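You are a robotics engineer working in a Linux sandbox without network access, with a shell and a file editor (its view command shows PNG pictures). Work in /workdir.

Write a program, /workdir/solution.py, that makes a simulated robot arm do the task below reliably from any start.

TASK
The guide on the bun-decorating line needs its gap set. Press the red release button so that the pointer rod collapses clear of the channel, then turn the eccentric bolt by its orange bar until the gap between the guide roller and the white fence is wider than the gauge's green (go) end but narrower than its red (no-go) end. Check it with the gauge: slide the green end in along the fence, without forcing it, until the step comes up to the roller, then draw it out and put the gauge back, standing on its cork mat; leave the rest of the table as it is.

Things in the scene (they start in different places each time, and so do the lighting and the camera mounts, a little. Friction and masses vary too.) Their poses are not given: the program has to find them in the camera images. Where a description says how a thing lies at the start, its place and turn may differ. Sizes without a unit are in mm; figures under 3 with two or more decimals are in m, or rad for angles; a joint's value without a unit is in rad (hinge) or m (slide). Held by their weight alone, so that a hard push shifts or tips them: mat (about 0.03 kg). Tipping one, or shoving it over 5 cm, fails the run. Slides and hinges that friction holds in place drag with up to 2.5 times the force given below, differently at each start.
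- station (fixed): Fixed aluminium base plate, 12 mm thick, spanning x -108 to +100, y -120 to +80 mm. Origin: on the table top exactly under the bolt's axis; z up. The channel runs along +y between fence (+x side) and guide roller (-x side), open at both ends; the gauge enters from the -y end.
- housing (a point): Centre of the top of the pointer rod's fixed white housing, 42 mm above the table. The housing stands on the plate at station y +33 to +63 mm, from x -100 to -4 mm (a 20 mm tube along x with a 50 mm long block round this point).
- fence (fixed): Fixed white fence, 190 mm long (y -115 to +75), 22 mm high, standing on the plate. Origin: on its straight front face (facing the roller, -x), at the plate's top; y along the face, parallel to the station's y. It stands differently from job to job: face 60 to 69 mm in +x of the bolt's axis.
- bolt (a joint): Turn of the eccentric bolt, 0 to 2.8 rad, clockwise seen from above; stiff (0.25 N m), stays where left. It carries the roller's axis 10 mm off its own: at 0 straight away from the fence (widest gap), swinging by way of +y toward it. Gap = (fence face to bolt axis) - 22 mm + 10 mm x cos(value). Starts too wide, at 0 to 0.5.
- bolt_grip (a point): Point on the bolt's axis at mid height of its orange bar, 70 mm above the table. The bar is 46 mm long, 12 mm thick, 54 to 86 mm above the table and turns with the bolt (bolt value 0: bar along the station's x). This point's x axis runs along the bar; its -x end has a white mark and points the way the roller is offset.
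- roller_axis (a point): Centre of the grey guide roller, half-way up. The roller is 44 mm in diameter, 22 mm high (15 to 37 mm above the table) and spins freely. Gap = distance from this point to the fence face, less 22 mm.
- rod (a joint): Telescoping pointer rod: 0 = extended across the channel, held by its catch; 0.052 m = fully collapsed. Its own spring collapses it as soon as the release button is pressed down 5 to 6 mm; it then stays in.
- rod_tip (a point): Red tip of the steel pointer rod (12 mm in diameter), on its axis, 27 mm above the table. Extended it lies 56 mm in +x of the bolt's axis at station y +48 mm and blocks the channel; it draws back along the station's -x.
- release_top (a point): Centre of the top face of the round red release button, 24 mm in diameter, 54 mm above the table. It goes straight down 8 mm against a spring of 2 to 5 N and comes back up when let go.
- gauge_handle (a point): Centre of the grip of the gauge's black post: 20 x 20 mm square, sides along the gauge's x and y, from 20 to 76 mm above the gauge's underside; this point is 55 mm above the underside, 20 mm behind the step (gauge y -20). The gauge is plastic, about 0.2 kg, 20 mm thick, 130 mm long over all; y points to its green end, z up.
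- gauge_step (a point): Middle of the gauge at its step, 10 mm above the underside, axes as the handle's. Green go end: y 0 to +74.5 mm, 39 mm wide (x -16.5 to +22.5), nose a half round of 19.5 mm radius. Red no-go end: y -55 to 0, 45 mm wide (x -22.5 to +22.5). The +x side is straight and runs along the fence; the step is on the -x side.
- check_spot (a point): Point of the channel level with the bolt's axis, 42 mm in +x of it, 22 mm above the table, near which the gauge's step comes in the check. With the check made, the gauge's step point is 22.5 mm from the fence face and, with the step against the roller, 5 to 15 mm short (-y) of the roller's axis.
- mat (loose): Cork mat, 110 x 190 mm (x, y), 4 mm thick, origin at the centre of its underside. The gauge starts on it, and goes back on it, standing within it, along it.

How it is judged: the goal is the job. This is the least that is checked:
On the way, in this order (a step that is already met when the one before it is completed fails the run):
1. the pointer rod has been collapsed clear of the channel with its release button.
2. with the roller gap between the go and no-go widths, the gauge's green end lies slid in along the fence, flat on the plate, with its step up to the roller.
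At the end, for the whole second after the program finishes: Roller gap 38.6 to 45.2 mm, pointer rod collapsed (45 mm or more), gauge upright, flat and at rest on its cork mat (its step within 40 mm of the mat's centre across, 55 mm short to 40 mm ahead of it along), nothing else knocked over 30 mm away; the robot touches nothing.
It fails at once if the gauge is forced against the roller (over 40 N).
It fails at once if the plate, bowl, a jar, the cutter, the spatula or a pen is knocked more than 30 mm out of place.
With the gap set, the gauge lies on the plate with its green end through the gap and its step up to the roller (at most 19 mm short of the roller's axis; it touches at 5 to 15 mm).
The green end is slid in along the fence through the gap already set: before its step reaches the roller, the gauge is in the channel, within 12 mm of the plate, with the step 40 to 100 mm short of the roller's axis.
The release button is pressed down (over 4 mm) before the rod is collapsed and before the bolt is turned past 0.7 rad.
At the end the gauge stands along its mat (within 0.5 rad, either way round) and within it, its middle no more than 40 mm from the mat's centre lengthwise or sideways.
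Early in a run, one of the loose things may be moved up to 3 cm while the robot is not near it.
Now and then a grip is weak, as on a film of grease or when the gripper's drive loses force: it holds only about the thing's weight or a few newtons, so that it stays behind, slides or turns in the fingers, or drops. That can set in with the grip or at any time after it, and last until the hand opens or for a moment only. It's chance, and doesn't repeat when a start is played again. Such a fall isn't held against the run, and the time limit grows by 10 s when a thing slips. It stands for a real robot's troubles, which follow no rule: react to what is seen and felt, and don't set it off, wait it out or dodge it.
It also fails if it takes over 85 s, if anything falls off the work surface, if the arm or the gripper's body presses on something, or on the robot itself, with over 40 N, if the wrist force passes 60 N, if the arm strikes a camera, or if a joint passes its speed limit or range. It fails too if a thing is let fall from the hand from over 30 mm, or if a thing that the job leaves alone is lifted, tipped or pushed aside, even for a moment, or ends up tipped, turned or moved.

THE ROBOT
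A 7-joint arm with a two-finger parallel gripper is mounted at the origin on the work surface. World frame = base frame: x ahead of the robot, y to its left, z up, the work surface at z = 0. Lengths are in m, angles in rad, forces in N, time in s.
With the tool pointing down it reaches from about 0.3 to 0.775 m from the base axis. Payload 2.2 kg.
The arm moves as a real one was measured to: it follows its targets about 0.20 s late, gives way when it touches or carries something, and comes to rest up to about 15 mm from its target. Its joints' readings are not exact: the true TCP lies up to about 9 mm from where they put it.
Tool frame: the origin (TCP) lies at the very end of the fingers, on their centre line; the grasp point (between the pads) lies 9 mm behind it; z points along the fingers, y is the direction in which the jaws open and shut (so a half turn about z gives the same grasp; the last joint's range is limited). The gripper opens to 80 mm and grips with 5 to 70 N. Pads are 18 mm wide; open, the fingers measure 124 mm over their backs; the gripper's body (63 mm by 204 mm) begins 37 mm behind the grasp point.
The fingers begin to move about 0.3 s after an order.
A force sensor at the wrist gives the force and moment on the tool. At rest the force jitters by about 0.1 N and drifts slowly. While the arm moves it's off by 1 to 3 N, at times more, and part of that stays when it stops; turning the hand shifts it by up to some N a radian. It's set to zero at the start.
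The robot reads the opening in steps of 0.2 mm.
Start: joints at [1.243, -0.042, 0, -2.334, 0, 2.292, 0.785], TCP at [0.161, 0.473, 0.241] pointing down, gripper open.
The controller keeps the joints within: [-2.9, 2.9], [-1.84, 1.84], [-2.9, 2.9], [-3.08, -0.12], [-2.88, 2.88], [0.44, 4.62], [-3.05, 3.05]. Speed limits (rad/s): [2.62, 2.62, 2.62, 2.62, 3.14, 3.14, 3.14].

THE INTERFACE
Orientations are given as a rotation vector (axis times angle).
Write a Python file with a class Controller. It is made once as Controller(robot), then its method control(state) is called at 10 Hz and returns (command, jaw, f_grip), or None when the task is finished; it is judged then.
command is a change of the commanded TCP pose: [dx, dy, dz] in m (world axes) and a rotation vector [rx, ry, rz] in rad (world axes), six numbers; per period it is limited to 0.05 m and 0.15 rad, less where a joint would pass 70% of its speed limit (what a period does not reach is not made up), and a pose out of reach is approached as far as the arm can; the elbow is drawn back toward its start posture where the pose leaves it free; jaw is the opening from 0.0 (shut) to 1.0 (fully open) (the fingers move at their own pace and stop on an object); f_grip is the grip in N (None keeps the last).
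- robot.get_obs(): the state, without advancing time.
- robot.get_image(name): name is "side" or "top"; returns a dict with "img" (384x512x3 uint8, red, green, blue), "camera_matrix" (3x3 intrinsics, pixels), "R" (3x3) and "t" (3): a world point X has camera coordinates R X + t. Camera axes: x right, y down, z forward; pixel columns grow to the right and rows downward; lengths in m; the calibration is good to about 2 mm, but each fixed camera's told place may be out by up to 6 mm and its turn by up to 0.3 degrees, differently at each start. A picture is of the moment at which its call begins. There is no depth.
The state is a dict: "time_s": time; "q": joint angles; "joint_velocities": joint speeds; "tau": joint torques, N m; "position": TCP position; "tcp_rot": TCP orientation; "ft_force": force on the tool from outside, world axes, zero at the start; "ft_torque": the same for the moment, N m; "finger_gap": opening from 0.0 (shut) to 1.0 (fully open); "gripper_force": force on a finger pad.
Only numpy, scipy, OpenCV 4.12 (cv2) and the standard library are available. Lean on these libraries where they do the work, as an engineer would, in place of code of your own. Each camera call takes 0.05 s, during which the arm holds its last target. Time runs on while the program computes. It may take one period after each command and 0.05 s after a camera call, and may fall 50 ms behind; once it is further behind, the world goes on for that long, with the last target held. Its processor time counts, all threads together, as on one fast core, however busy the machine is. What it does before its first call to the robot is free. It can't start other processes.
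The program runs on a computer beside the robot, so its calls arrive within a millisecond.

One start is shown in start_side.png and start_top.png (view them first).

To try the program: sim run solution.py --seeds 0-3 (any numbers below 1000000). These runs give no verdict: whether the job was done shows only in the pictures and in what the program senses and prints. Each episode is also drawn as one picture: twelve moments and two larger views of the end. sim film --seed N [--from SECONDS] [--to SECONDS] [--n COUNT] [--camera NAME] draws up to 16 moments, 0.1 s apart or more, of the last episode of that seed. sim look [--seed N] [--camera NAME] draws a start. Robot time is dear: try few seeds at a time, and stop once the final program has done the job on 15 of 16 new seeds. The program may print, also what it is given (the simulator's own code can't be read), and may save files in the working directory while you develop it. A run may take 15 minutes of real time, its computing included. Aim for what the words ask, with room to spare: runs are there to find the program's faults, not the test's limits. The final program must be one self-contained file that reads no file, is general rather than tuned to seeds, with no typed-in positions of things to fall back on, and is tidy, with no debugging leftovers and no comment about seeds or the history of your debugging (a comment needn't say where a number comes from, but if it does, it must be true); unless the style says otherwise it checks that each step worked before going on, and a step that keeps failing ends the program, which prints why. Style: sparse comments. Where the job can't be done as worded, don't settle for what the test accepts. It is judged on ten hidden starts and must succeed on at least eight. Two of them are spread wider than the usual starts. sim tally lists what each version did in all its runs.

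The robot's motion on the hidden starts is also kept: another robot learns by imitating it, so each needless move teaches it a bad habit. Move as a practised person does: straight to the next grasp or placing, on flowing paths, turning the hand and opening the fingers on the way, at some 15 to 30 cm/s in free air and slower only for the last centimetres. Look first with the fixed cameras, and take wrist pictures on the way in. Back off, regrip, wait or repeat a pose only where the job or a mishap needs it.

View /workdir/start_side.png

View /workdir/start_top.png

```bash
cd /workdir; ls -la; sim --help; sim run --help; sim look --help; sim film --help; nproc; python3 -V
```

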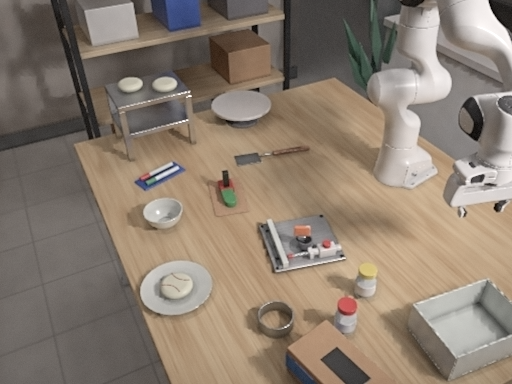

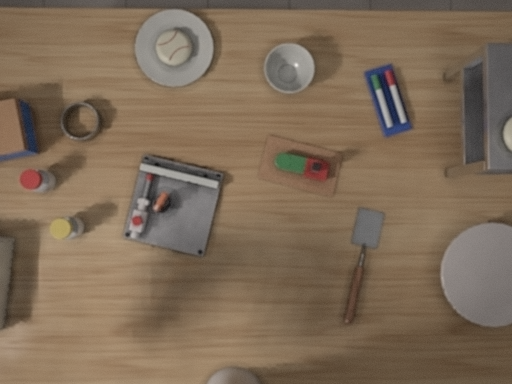

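```text
total 524
drwxr-xr-x  3 agent agent   4096 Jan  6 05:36 .
drwxr-xr-x 23 root  root    4096 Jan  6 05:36 ..
drwxr-xr-x  2 agent agent   4096 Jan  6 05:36 pics
-rw-r--r--  1 agent agent 272692 Jan  1  1970 start_side.png
-rw-r--r--  1 agent agent 247478 Jan  1  1970 start_top.png
usage: sim [-h] {run,look,film,tally} ...

positional arguments:
  {run,look,film,tally}

options:
  -h, --help            show this help message and exit
usage: sim run [-h] [--seeds SEEDS] [--film] program

positional arguments:
  program

options:
  -h, --help     show this help message and exit
  --seeds SEEDS
  --film
usage: sim look [-h] [--seed SEED] [--camera CAMERA]

options:
  -h, --help       show this help message and exit
  --seed SEED
  --camera CAMERA
usage: sim film [-h] [--seed SEED] [--from START] [--to STOP] [--n N]
                [--camera CAMERA]

options:
  -h, --help       show this help message and exit
  --seed SEED
  --from START
  --to STOP
  --n N
  --camera CAMERA
4
Python 3.13.15
```

```bash
cd /workdir; mkdir -p data; cat > grab.py <<'E'
import numpy as np, pickle, time, os
class Controller:
    def __init__(s, robot):
        s.r=robot
        d={n:[robot.get_image(n) for _ in range(2)] for n in ("top","side")}
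        d['obs']=robot.get_obs()
        k=len(os.listdir('/workdir/data'))
        pickle.dump(d,open(f'/workdir/data/g{k}_{os.getpid()}.pkl','wb'))
        print(k,os.getpid(),d['obs'])
        for n in ("top","side"): print({a:b for a,b in d[n][0].items() if a!='img'})
    def control(s,state): return None
E
sim run grab.py --seeds 0-1; ls data pics; sim look --seed 2; sim tally
```

```text
seed 0: ran (1.5 s)
  peaks (forces smoothed over 0.04 s; joint_speed as a share of its limit): {'wrist_N': 0.03, 'joint_speed': 0.0}
  printed:
    1 861 {'time_s': 0.2, 'q': array([ 1.24288324e+00, -4.18604366e-02,  7.79543976e-05, -2.33525889e+00,
           -3.05410098e-06,  2.29243086e+00,  7.85399144e-01]), 'joint_velocities': array([ 0.00025662,  0.000603  , -0.00090731, -0.00060747,  0.00023706,
           -0.00038242,  0.00026362]), 'tau': array([ 4.86960304e-04, -2.68023359e+01, -4.95079991e-02,  2.08309611e+01,
            4.73662681e-01,  2.29519325e+00,  2.94689907e-02]), 'position': array([0.16086428, 0.47297824, 0.24081875]), 'tcp_rot': array([ 2.55370741e+00,  1.82882847e+00, -1.23038882e-03]), 'ft_force': array([-0.20815712, -0.04057032, -0.16797455]), 'ft_torque': array([0.01258457, 0.01561263, 0.01163708]), 'gripper_force': 0.0, 'finger_gap': 0.999031055900621}
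    {'camera_matrix': array([[493.22271888,   0.        , 253.43686236],
           [  0.        , 493.22271888, 193.43182974],
           [  0.        ,   0.        ,   1.        ]]), 'R': array([[-0.00735064, -0.99997081,  0.00208529],
           [-0.9966907 ,  0.00715768, -0.08097172],
           [ 0.08095443, -0.00267358, -0.99671422]]), 't': array([-0.04350423,  0.51488911,  1.16977325])}
    {'camera_matrix': array([[506.02916385,   0.        , 263.97963123],
           [  0.        , 506.02916385, 197.15962184],
           [  0.        ,   0.        ,   1.        ]]), 'R': array([[-0.90449062,  0.42614802,  0.01716317],
           [ 0.25016929,  0.56271168, -0.78789015],
           [-0.34541574, -0.70834556, -0.61557659]]), 't': array([ 0.48030717, -0.04695913,  1.73366365])}
seed 1: ran (1.5 s)
  peaks (forces smoothed over 0.04 s; joint_speed as a share of its limit): {'wrist_N': 0.03, 'joint_speed': 0.0}
  printed:
    0 862 {'time_s': 0.2, 'q': array([ 1.24285191e+00, -4.18651163e-02,  1.03914580e-04, -2.33529642e+00,
            1.77846062e-05,  2.29243117e+00,  7.85421459e-01]), 'joint_velocities': array([-0.00116898, -0.00029701, -0.00041802, -0.0008888 , -0.00058086,
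            0.00032045, -0.00034857]), 'tau': array([-1.05833868e-03, -2.68030646e+01, -4.45299412e-02,  2.08339700e+01,
            4.70049895e-01,  2.30185943e+00,  2.79136965e-02]), 'position': array([0.16086002, 0.47296391, 0.24080496]), 'tcp_rot': array([ 2.55373953e+00,  1.82877134e+00, -1.28523585e-03]), 'ft_force': array([-0.08696099, -0.06873056, -0.10420344]), 'ft_torque': array([ 0.00625698,  0.00447456, -0.01441003]), 'gripper_force': 0.0, 'finger_gap': 0.999031055900621}
    {'camera_matrix': array([[493.22271888,   0.        , 253.43686236],
           [  0.        , 493.22271888, 193.43182974],
           [  0.        ,   0.        ,   1.        ]]), 'R': array([[-2.01214077e-02, -9.99794261e-01, -2.56225244e-03],
           [-9.95677095e-01,  2.02708464e-02, -9.06433406e-02],
           [ 9.06766308e-02,  7.27304454e-04, -9.95880123e-01]]), 't': array([-0.02227116,  0.5109878 ,  1.18740258])}
    {'camera_matrix': array([[506.02916385,   0.        , 263.97963123],
           [  0.        , 506.02916385, 197.15962184],
           [  0.        ,   0.        ,   1.        ]]), 'R': array([[-0.89146341,  0.45273787, -0.01792822],
           [ 0.2932297 ,  0.54631509, -0.78457388],
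           [-0.34541184, -0.70467599, -0.6197761 ]]), 't': array([ 0.46802716, -0.07452308,  1.7529828 ])}
2 run
data:
g0_862.pkl
g1_861.pkl

pics:
picture: /workdir/pics/look_1.png
version 1, grab.py: 2 runs, on seeds 0-1; peak wrist force 0 N, highest fall 0 mm, largest shift of a thing to be left alone 0 mm
The program as it stands hasn't run.
```

```bash
cd /workdir; rm data/*; cat > grab.py <<'E'
import numpy as np, pickle, time, os
class Controller:
    def __init__(s, robot):
        s.r=robot
        d={n:[robot.get_image(n) for _ in range(2)] for n in ("top","side")}
        d['obs']=robot.get_obs()
        k='%d'%(abs(d['top'][0]['t'][0])*1e7)
        pickle.dump(d,open(f'/workdir/data/g{k}.pkl','wb'))
        print(k)
    def control(s,state): return None
E
sim run grab.py --seeds 0-11 | grep -v peaks > grab.log; cat grab.log | tr '\n' ' '
python3 - <<'E'
import re,os
t=open('grab.log').read()
for s,k in re.findall(r'seed (\d+).*?printed:\s+(\d+)',t,re.S): os.rename(f'data/g{k}.pkl',f'data/s{s}.pkl')
import pickle,cv2,numpy as np
for n in('top','side'):
    ims=[pickle.load(open(f'data/s{s}.pkl','rb'))[n][0]['img'][...,::-1] for s in range(12)]
    cv2.imwrite(f'all_{n}.png',np.vstack([np.hstack(ims[i*3:i*3+3]) for i in range(4)]))
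E
```

View /workdir/all_top.png

View /workdir/all_side.png

```text
seed 0: ran (1.5 s)   printed:     435042 seed 1: ran (1.5 s)   printed:     222711 seed 2: ran (1.5 s)   printed:     545396 seed 3: ran (1.5 s)   printed:     323898 seed 4: ran (1.5 s)   printed:     330794 seed 5: ran (1.5 s)   printed:     363073 seed 6: ran (1.5 s)   printed:     563131 seed 7: ran (1.5 s)   printed:     377829 seed 8: ran (1.5 s)   printed:     670897 seed 9: ran (1.5 s)   printed:     259029 seed 10: ran (1.5 s)   printed:     626695 seed 11: ran (1.5 s)   printed:     218965 12 run
```

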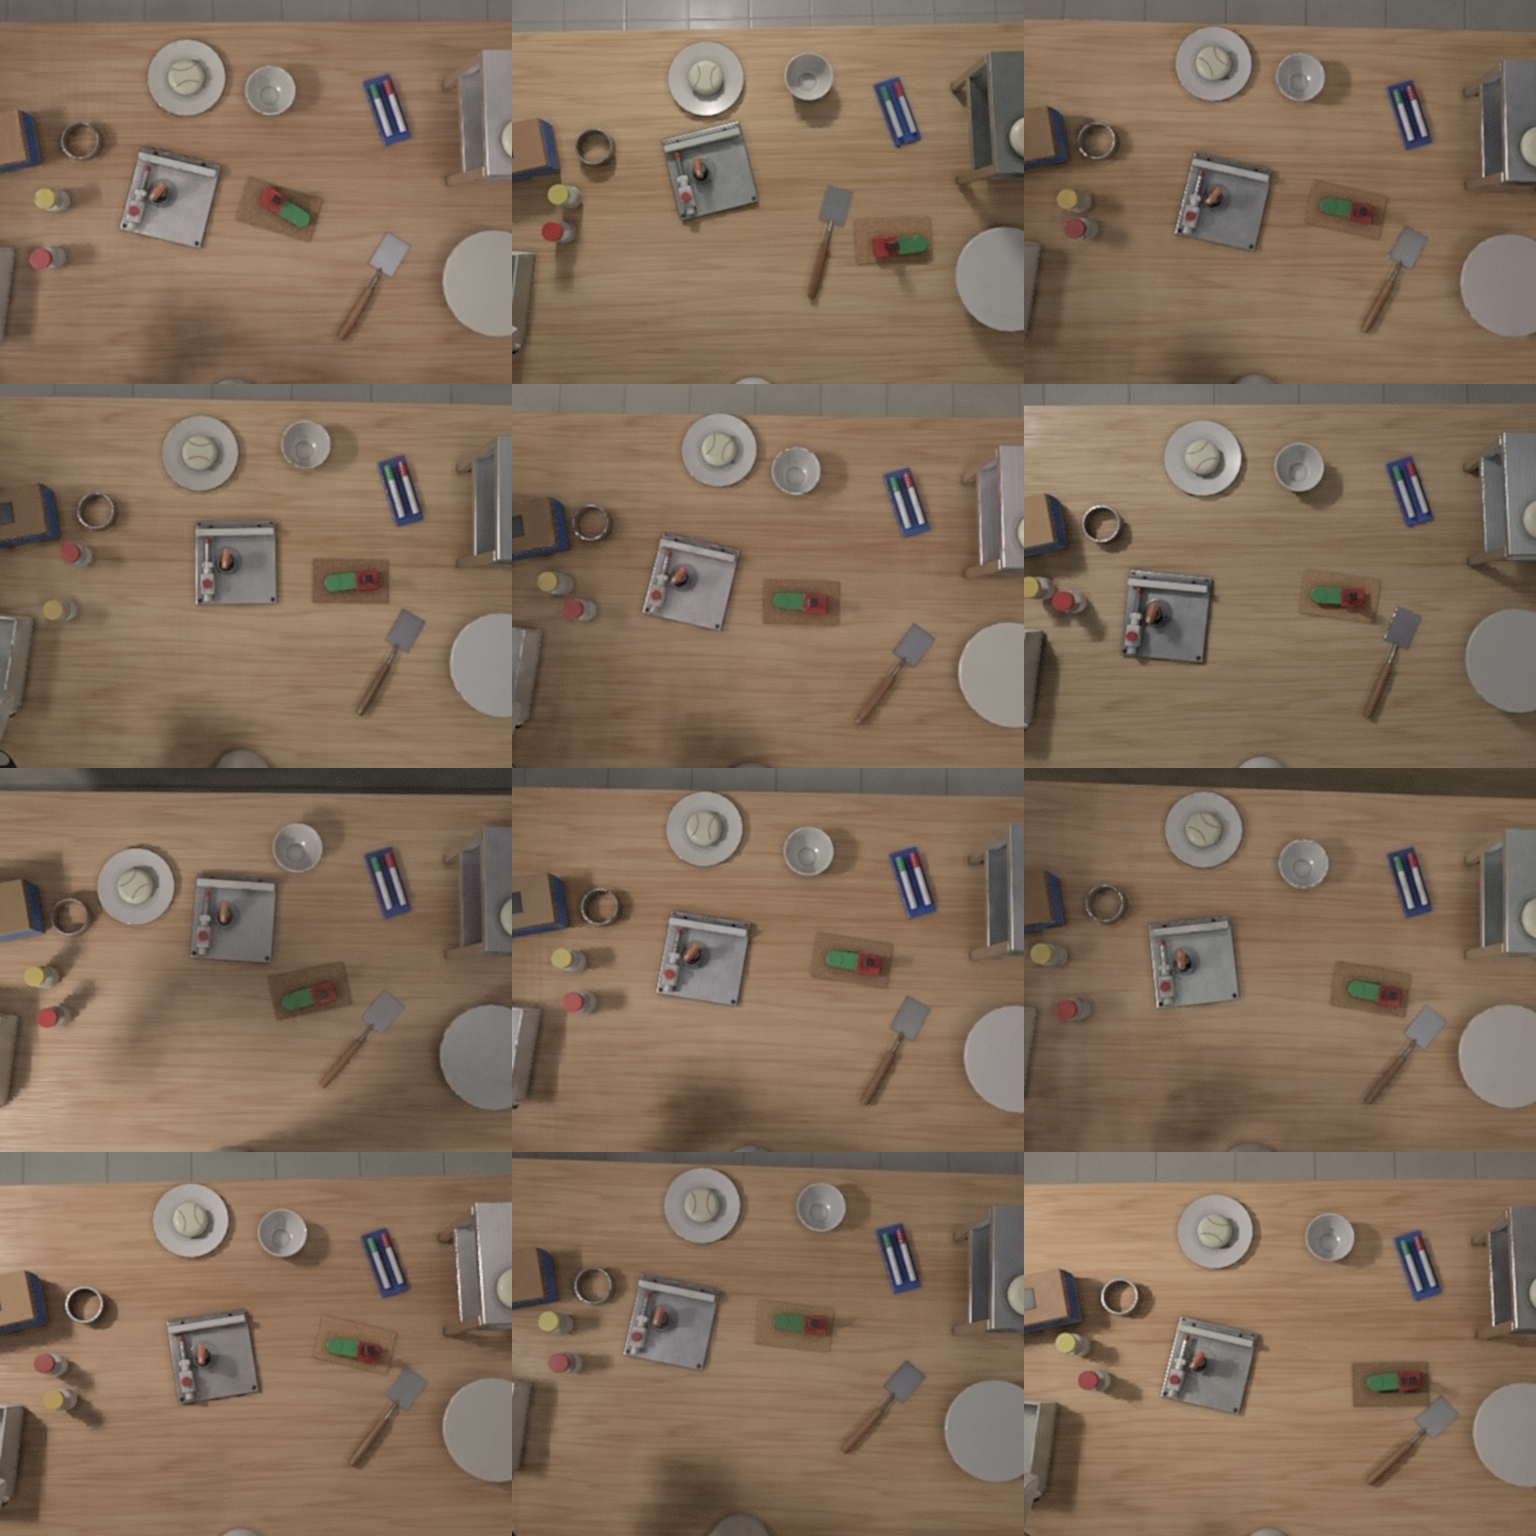

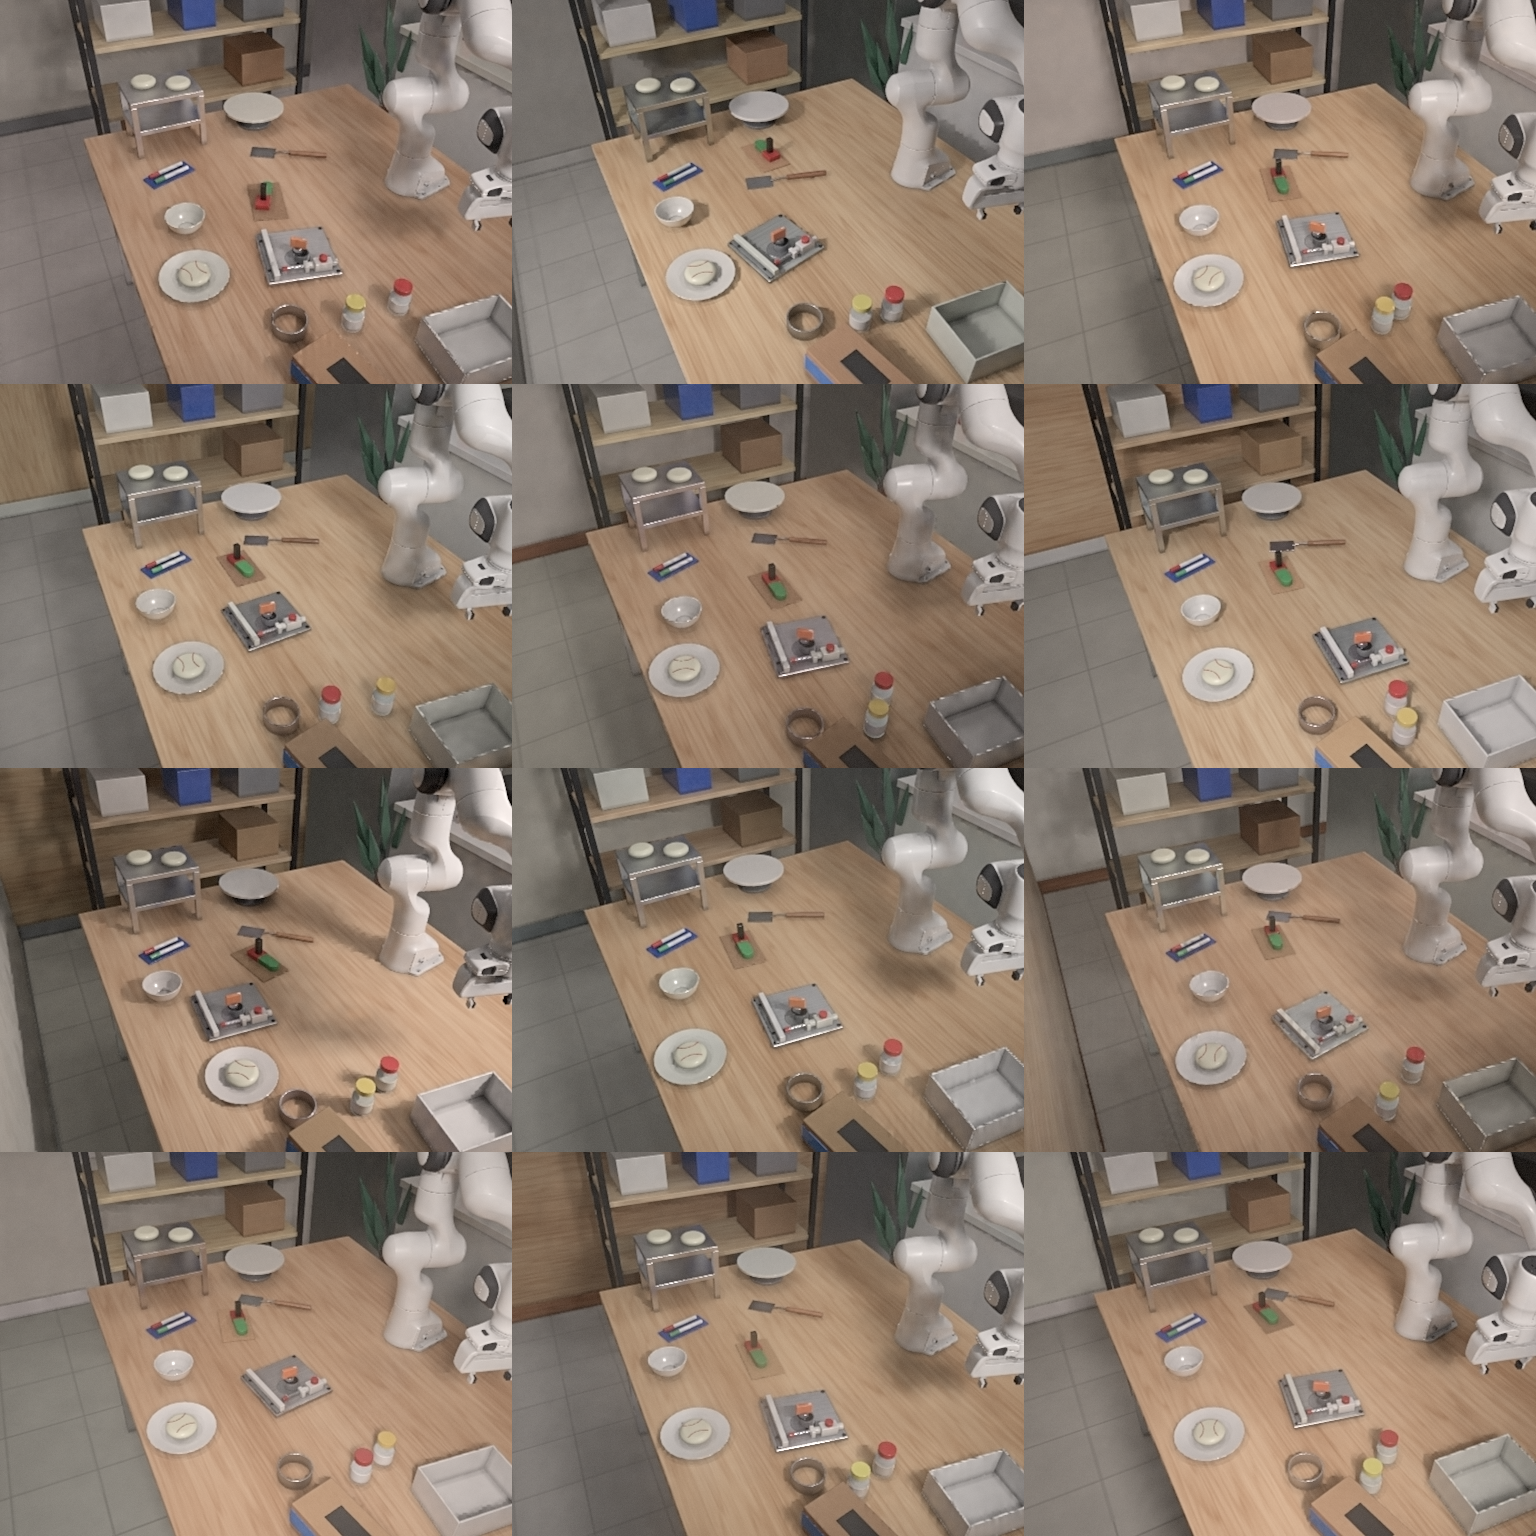

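```bash
cd /workdir; cat > zoom.py <<'E'
import pickle,cv2,numpy as np
def load(s): return pickle.load(open(f'data/s{s}.pkl','rb'))
C={0:[(170,197),(298,256),(280,208),(266,198)],1:[(198,172),(265,246),(380,242),(256,150)],5:[(143,232),(336,264),(315,210),(260,190)],9:[(212,205),(286,232),(355,192),(238,170)]}
rows=[];rows2=[]
for s,c in C.items():
    d=load(s)
    r=[]
    for k,(u,v) in enumerate(c):
        im=d[('top','side')[k%2]][0]['img'][...,::-1]
        r.append(cv2.resize(im[v-60:v+60,u-60:u+60],None,fx=6.5,fy=6.5,interpolation=cv2.INTER_CUBIC))
    rows.append(np.hstack(r[:2]));rows2.append(np.hstack(r[2:]))
cv2.imwrite('z1.png',np.vstack(rows[:2]));cv2.imwrite('z2.png',np.vstack(rows[2:]));cv2.imwrite('z3.png',np.vstack([rows2[0],rows2[3]]))
d=load(0);print((d['top'][0]['img'].astype(float)-d['top'][1]['img']).std())
E
python3 zoom.py
```

View /workdir/z1.png

View /workdir/z2.png

View /workdir/z3.png

```text
2.549831033593704
```

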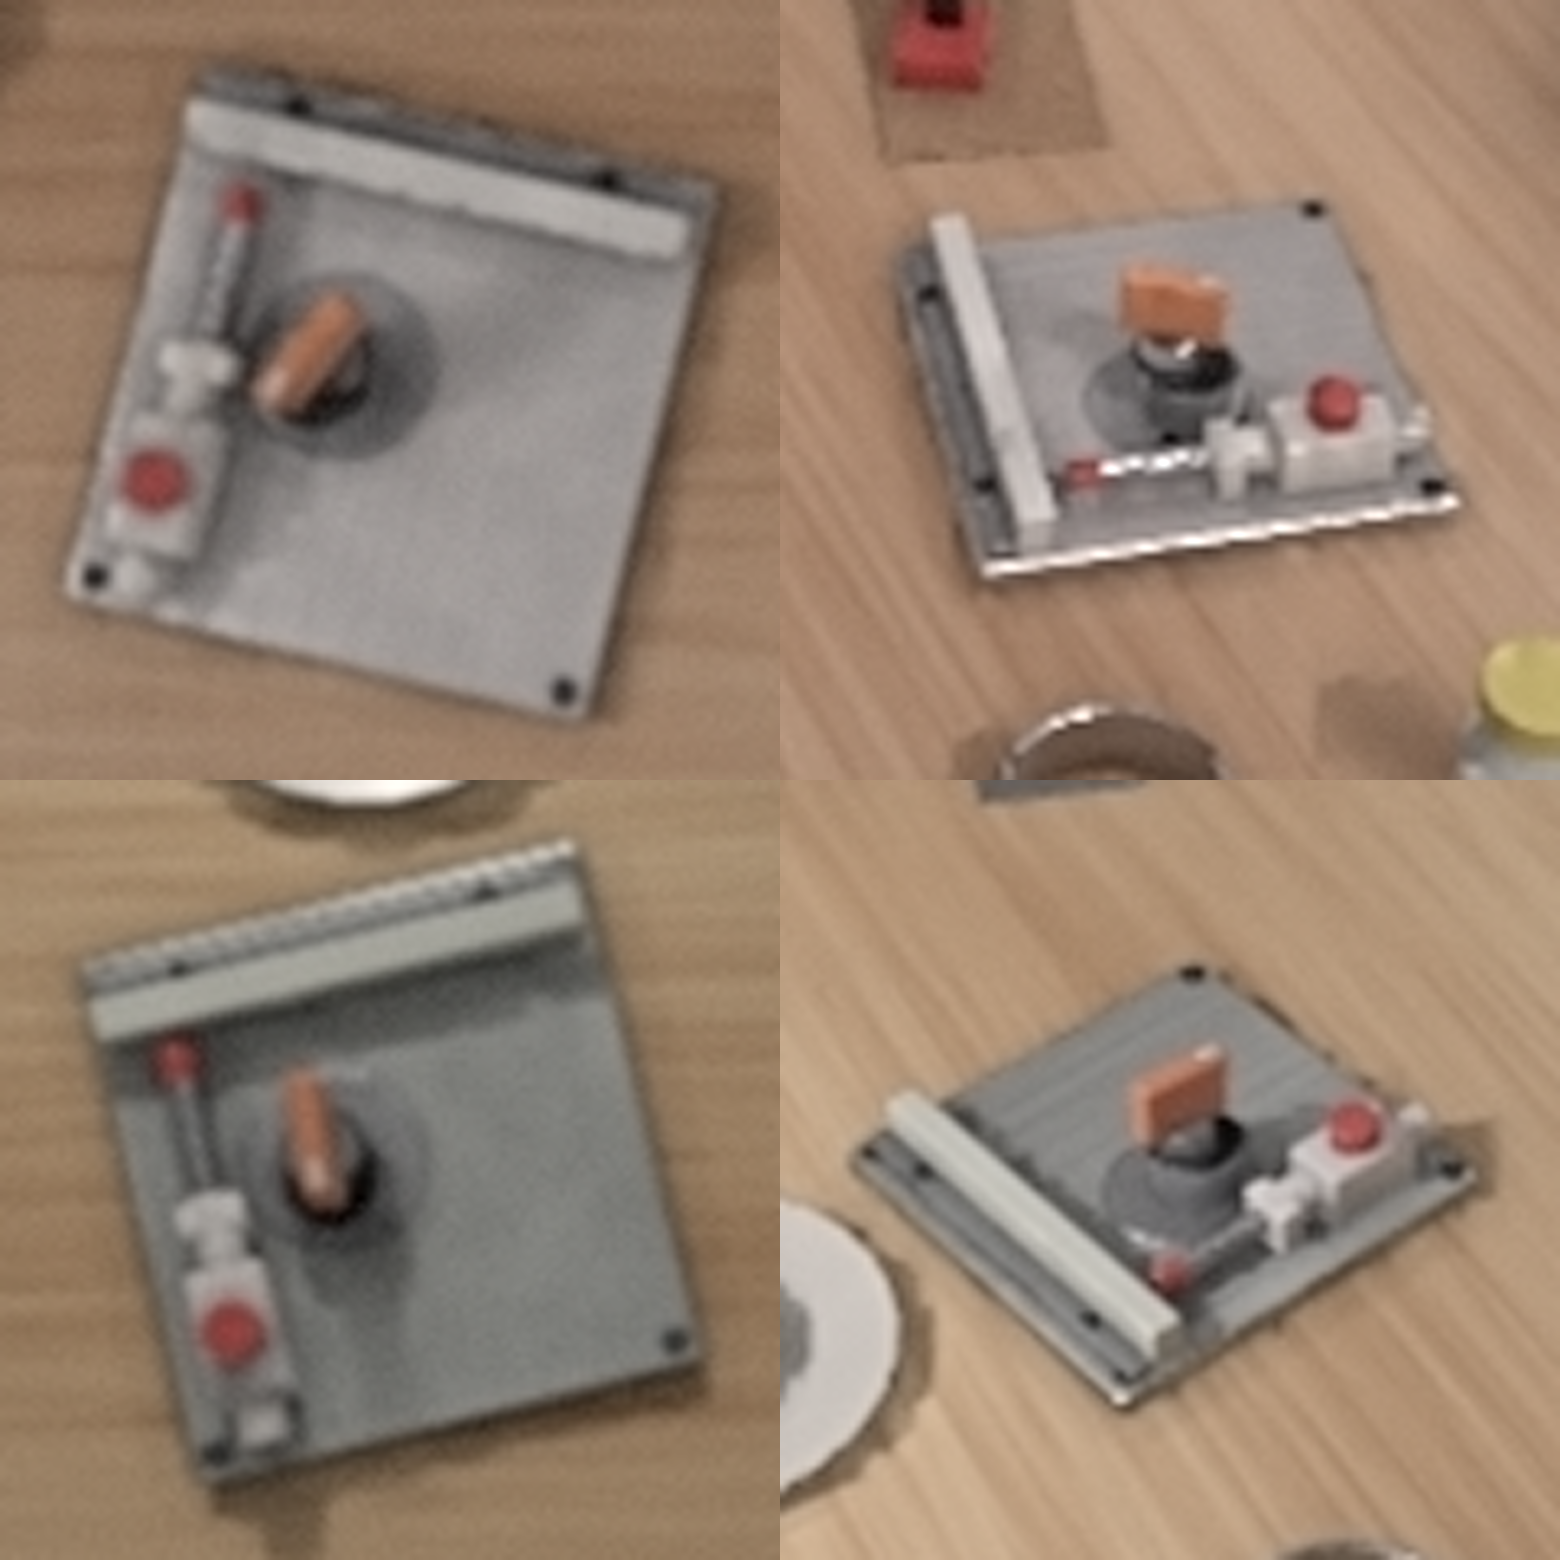

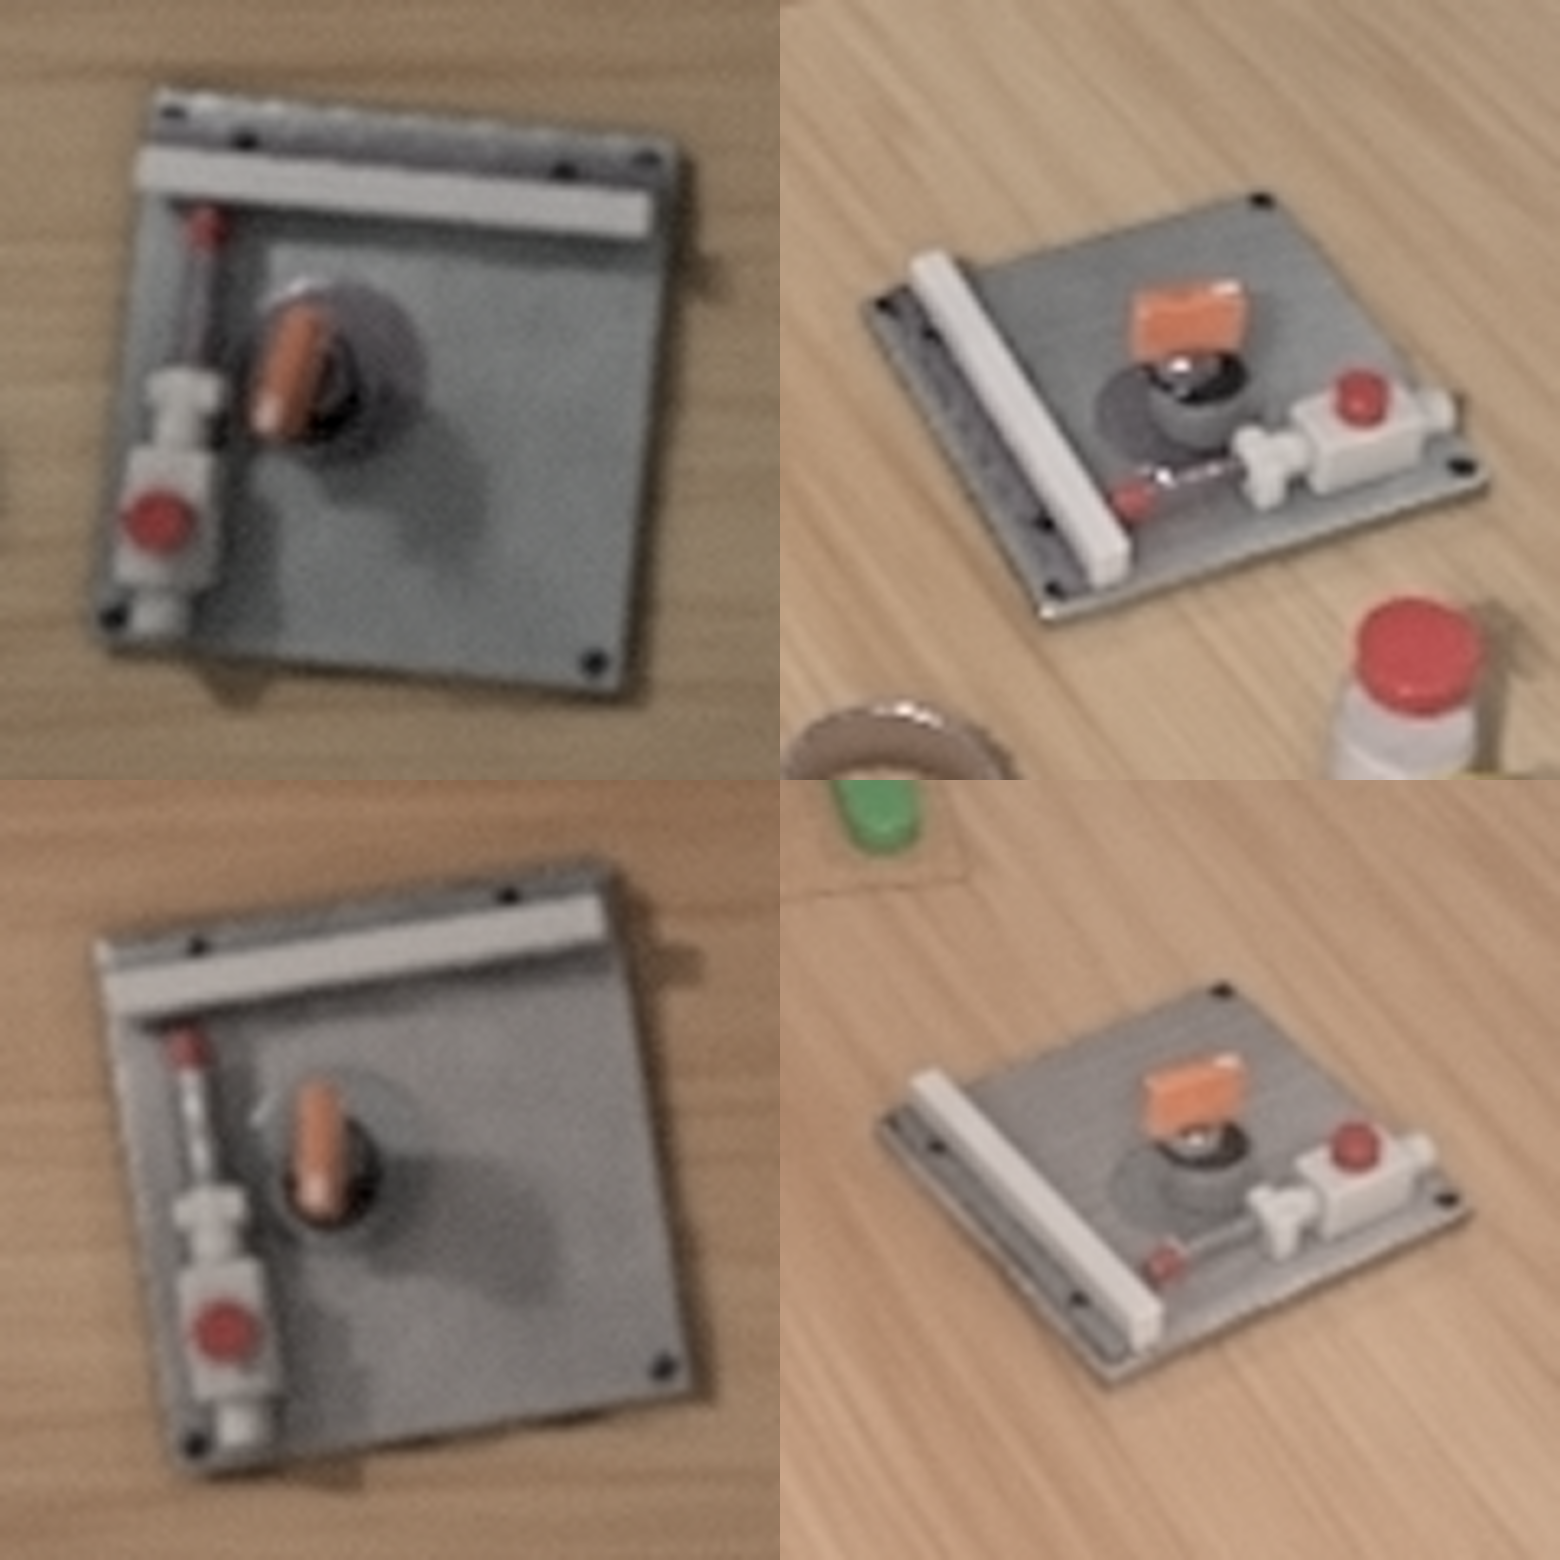

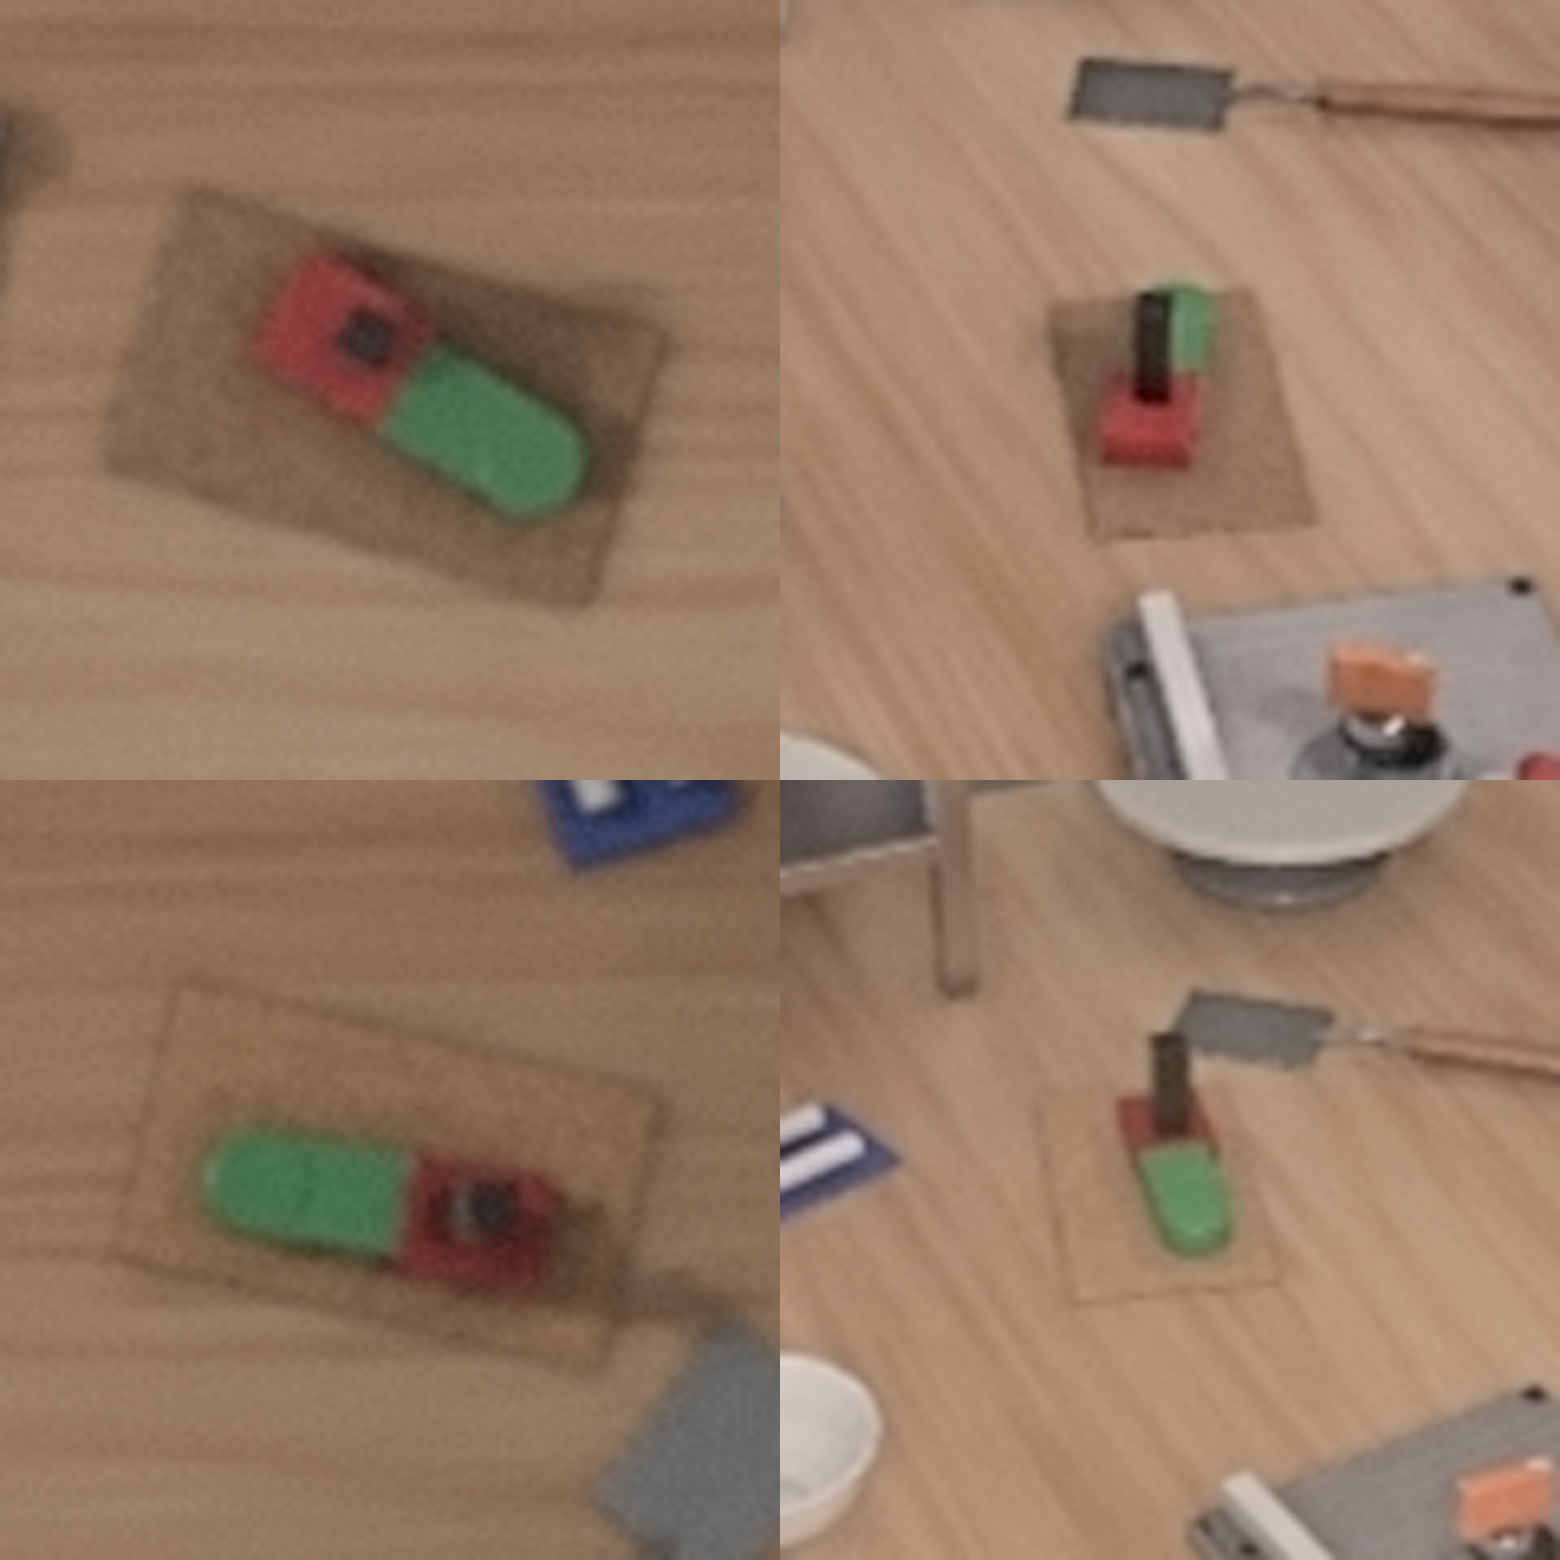

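```bash
cd /workdir; cat > vis.py <<'E'
import cv2
import numpy as np
from scipy.ndimage import map_coordinates
from scipy.optimize import least_squares
from scipy.spatial.transform import Rotation

cv2.setNumThreads(1)
MM = 1e-3


def rot_z(angle):
    c, s = np.cos(angle), np.sin(angle)
    return np.array([[c, -s, 0], [s, c, 0], [0, 0, 1]])


def wrap(angle):
    return (angle + np.pi) % (2 * np.pi) - np.pi


def place(points, x, y, yaw):
    return np.asarray(points) @ rot_z(yaw).T + [x, y, 0]


def prism(outline, z0, z1):
    return np.array([(x, y, z) for z in (z0, z1) for x, y in outline]) * MM


def box(x0, x1, y0, y1, z0, z1):
    return prism([(x0, y0), (x1, y0), (x1, y1), (x0, y1)], z0, z1)


def arc(x, y, radius, span=2 * np.pi, n=16):
    return [(x + radius * np.cos(a), y + radius * np.sin(a)) for a in np.linspace(0, span, n)]


def grid(xs, ys, z):
    return np.array([(x, y, z) for x in xs for y in ys]) * MM


PLATE_TOP = 12 * MM
MAT_TOP = 4 * MM
FENCE_WIDTH = 16 * MM
BUTTON = np.array([-58, 48, 54]) * MM
ROD_TIP = np.array([52, 48, 27]) * MM
PLATE_SHAPE = box(-108, 100, -120, 80, 0, 12)
BUTTON_SHAPE = prism(arc(BUTTON[0] / MM, 48, 12), 44, 54)
BAR_SHAPE = box(-23, 23, -6, 6, 54, 86)
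MAT_SHAPE = box(-55, 55, -95, 95, 2, 3)
GREEN_SHAPE = prism([(-16.5, 0), (22.5, 0)] + arc(3, 55, 19.5, np.pi, 9), 0, 20)
RED_SHAPE = box(-22.5, 22.5, -55, 0, 0, 20)
POST_SHAPE = box(-10, 10, -30, -10, 20, 76)


class View:
    """One picture with its calibration and colour channels."""

    def __init__(self, shot):
        self.P = shot["camera_matrix"] @ np.column_stack([shot["R"], shot["t"]])
        self.eye = -shot["R"].T @ shot["t"]
        r, g, b = cv2.split(cv2.GaussianBlur(shot["img"].astype(np.float32), (0, 0), 0.6))
        self.light = (r + g + b) / 3
        self.warm = r - b
        self.red = r - g
        self.green = g - r

    def project(self, points):
        h = np.asarray(points) @ self.P[:, :3].T + self.P[:, 3]
        return h[..., :2] / h[..., 2:]

    def lift(self, pixel, z):
        ray = np.linalg.solve(self.P[:, :3], [*pixel, 1.0])
        return self.eye + ray * (z - self.eye[2]) / ray[2]

    @staticmethod
    def sample(channel, pixels):
        return map_coordinates(channel, [pixels[..., 1], pixels[..., 0]], order=1, mode="nearest")

    def tint(self, channel, points):
        pixels = self.project(points)
        return self.sample(channel, pixels) / (self.sample(self.light, pixels) + 10)

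    def blobs(self, channel, level, min_area):
        mask = (channel > level * (self.light + 10)).astype(np.uint8)
        _, _, stats, centres = cv2.connectedComponentsWithStats(mask)
        return centres[1:][stats[1:, cv2.CC_STAT_AREA] >= min_area]

    def outline(self, shape, pose, hidden_by=()):
        """Points on the silhouette of a convex shape, with their outward normals in the picture."""
        pixels = self.project(pose(shape))
        hull = cv2.convexHull(pixels.astype(np.float32), returnPoints=False).ravel()
        points, normals = [], []
        for i, j in zip(hull, np.roll(hull, -1)):
            d = pixels[j] - pixels[i]
            length = np.hypot(*d)
            n = int(length / 1.5 + 0.6)
            for u in (np.arange(n) + 0.5) / max(n, 1):
                points.append(shape[i] + u * (shape[j] - shape[i]))
                normals.append((d[1] / length, -d[0] / length))
        points, normals = np.array(points), np.array(normals)
        keep = np.ones(len(points), bool)
        at = self.project(pose(points))
        for other in hidden_by:
            cover = cv2.convexHull(self.project(other).astype(np.float32))
            keep &= np.array([cv2.pointPolygonTest(cover, tuple(p), True) < -1.5 for p in at])
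        return points[keep], normals[keep]

    def find_edges(self, channel, pixels, normals, reach, contrast):
        """The steepest fall of a channel along each normal, and whether it is a clear one."""
        steps = np.arange(-reach, reach + 0.01, 0.25)
        line = pixels[:, None] + steps[:, None] * normals[:, None]
        half = 0.75 * normals[:, None]
        fall = self.sample(channel, line - half) - self.sample(channel, line + half)
        peak = fall.max(1, keepdims=True)
        best = fall.argmax(1)
        weight = np.maximum(fall - 0.7 * peak, 0) * (abs(steps - steps[best, None]) < 1.6) + 1e-9
        shift = (weight * steps).sum(1) / weight.sum(1)
        clear = (peak[:, 0] > contrast) & (best > 0) & (best < len(steps) - 1)
        return pixels + shift[:, None] * normals, clear


def fit_edges(start, features, reaches, spread):
    """Fit parameters to picture edges; returns them and the share of edge points that agree.

    features(p) lists (view, channel, contrast, pose, points, normals), where
    pose(p, points) puts model points in the world. spread is a prior about start.
    """
    start = p = np.asarray(start, float)
    for reach in reaches:
        matches, total = [], 0
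        for view, channel, contrast, pose, points, normals in features(p):
            total += len(points)
            if len(points):
                at, clear = view.find_edges(channel, view.project(pose(p, points)), normals, reach, contrast)
                matches.append((view, pose, points[clear], normals[clear], at[clear]))

        def residuals(q):
            misses = [((view.project(pose(q, points)) - at) * normals).sum(1)
                      for view, pose, points, normals, at in matches]
            return np.concatenate(misses + [0.3 * (q - start) / spread])

        result = least_squares(residuals, p, loss="soft_l1", f_scale=0.3, x_scale=spread, max_nfev=8)
        p = result.x
    return p, np.sum(abs(result.fun[:-len(p)]) < 0.8) / max(total, 1)


def silhouette(view, channel, contrast, pose, p, shape, hidden_by=()):
    return (view, channel, contrast, pose, *view.outline(shape, lambda x: pose(p, x), hidden_by))


def on_plane(p, points):
    return place(points, *p[:3])


def guess_station(top):
    """Try every red spot as the button, at every turn of the plate."""
    inside = np.vstack([grid([-95, -60, -30, 30, 90], [-110, -80, -50], 12), grid([-95, -30, 30, 90], [72], 12)])
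    outside = np.vstack([grid([-122, 114], [-100, -20, 60], 0), grid([-90, 0, 80], [-134, 94], 0)])
    best = (-np.inf, None)
    for pixel in top.blobs(top.red, 0.55, 25):
        button = top.lift(pixel, BUTTON[2])
        yaws = np.linspace(-np.pi, np.pi, 120, endpoint=False)
        turns = Rotation.from_euler("z", yaws[:, None]).as_matrix()

        def tint(channel, points):
            world = np.einsum("kij,nj->kni", turns, np.atleast_2d(points) - BUTTON) + button
            return np.clip(top.tint(channel, world), 0, 0.5).mean(1)

        score = (tint(top.warm, outside) - 2 * tint(top.warm, inside)
                 + tint(top.red, [0, 0, 0.08]) + 0.5 * tint(top.red, ROD_TIP))
        k = score.argmax()
        if score[k] > best[0]:
            best = (score[k], [*(button - turns[k] @ BUTTON)[:2], yaws[k]])
    return best[1]


def fit_plate(view, start, reaches):
    def features(p):
        return [silhouette(view, -view.warm, 6, on_plane, p, PLATE_SHAPE),
                silhouette(view, view.red, 12, on_plane, p, BUTTON_SHAPE)]
    return fit_edges(start, features, reaches, np.array([0.02, 0.02, 0.2]))


def measure_fence(view, station):
    """Distance from the bolt's axis to the fence's face, by the bright strip of its top."""
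    xs = np.arange(48, 98, 0.25)
    strip = grid(xs, np.arange(-105, 66, 3), 34)
    profile = view.sample(view.light, view.project(on_plane(station, strip))).reshape(len(xs), -1).mean(1)
    return xs, profile
E
cat > t1.py <<'E'
from vis import *
import pickle,time
tiles=[]
import matplotlib; matplotlib.use('Agg'); import matplotlib.pyplot as plt
fig,ax=plt.subplots(4,3,figsize=(15,12))
for s in range(12):
    d=pickle.load(open(f'data/s{s}.pkl','rb'))
    t=time.process_time()
    top,side=View(d['top'][0]),View(d['side'][0])
    g=guess_station(top); p,q=fit_plate(top,g,(4,2,2)); ps,qs=fit_plate(side,p,(7,4,2,2))
    print(s,np.round(g,4),p.round(4),round(q,2),((ps-p)*1e3).round(1),round(qs,2),round(time.process_time()-t,3))
    for v,pp in((top,p),(side,ps)):
        ax.flat[s].plot(*measure_fence(v,pp))
    ax.flat[s].grid()
    xs=np.arange(-125,125,.5);G=grid(xs[::-1],xs[::-1]-20,12)
    px=top.project(on_plane(p,G)).reshape(500,500,2).astype(np.float32)
    tiles.append(cv2.remap(d['top'][0]['img'][...,::-1],px[...,0],px[...,1],cv2.INTER_CUBIC))
    for v,pp in((top,p),(side,ps)):
        o=[]
        for c,z,ch in (((-98,-110),13,-v.light),((-98,70),13,-v.light),((-58,48),52,v.red),((52,48),27,v.red),((0,0),75,v.red)):
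            r=np.arange(-9,9,.5) if z==13 else np.arange(-28,28,.5)
            G=grid(c[0]+r,c[1]+r,z);a=v.sample(ch,v.project(on_plane(pp,G)));w=np.maximum(a-(a.max()+np.median(a))/2,0)
            o.append((w@G/w.sum()*1e3)[:2].round(1))
        print('     ',*o)
plt.savefig('prof.png')
cv2.imwrite('rect.png',np.vstack([np.hstack(tiles[i*3:i*3+3]) for i in range(3)]))
E
python3 t1.py
```

```text
Traceback (most recent call last):
  File "/workdir/t1.py", line 4, in <module>
    import matplotlib; matplotlib.use('Agg'); import matplotlib.pyplot as plt
    ^^^^^^^^^^^^^^^^^
ModuleNotFoundError: No module named 'matplotlib'
```

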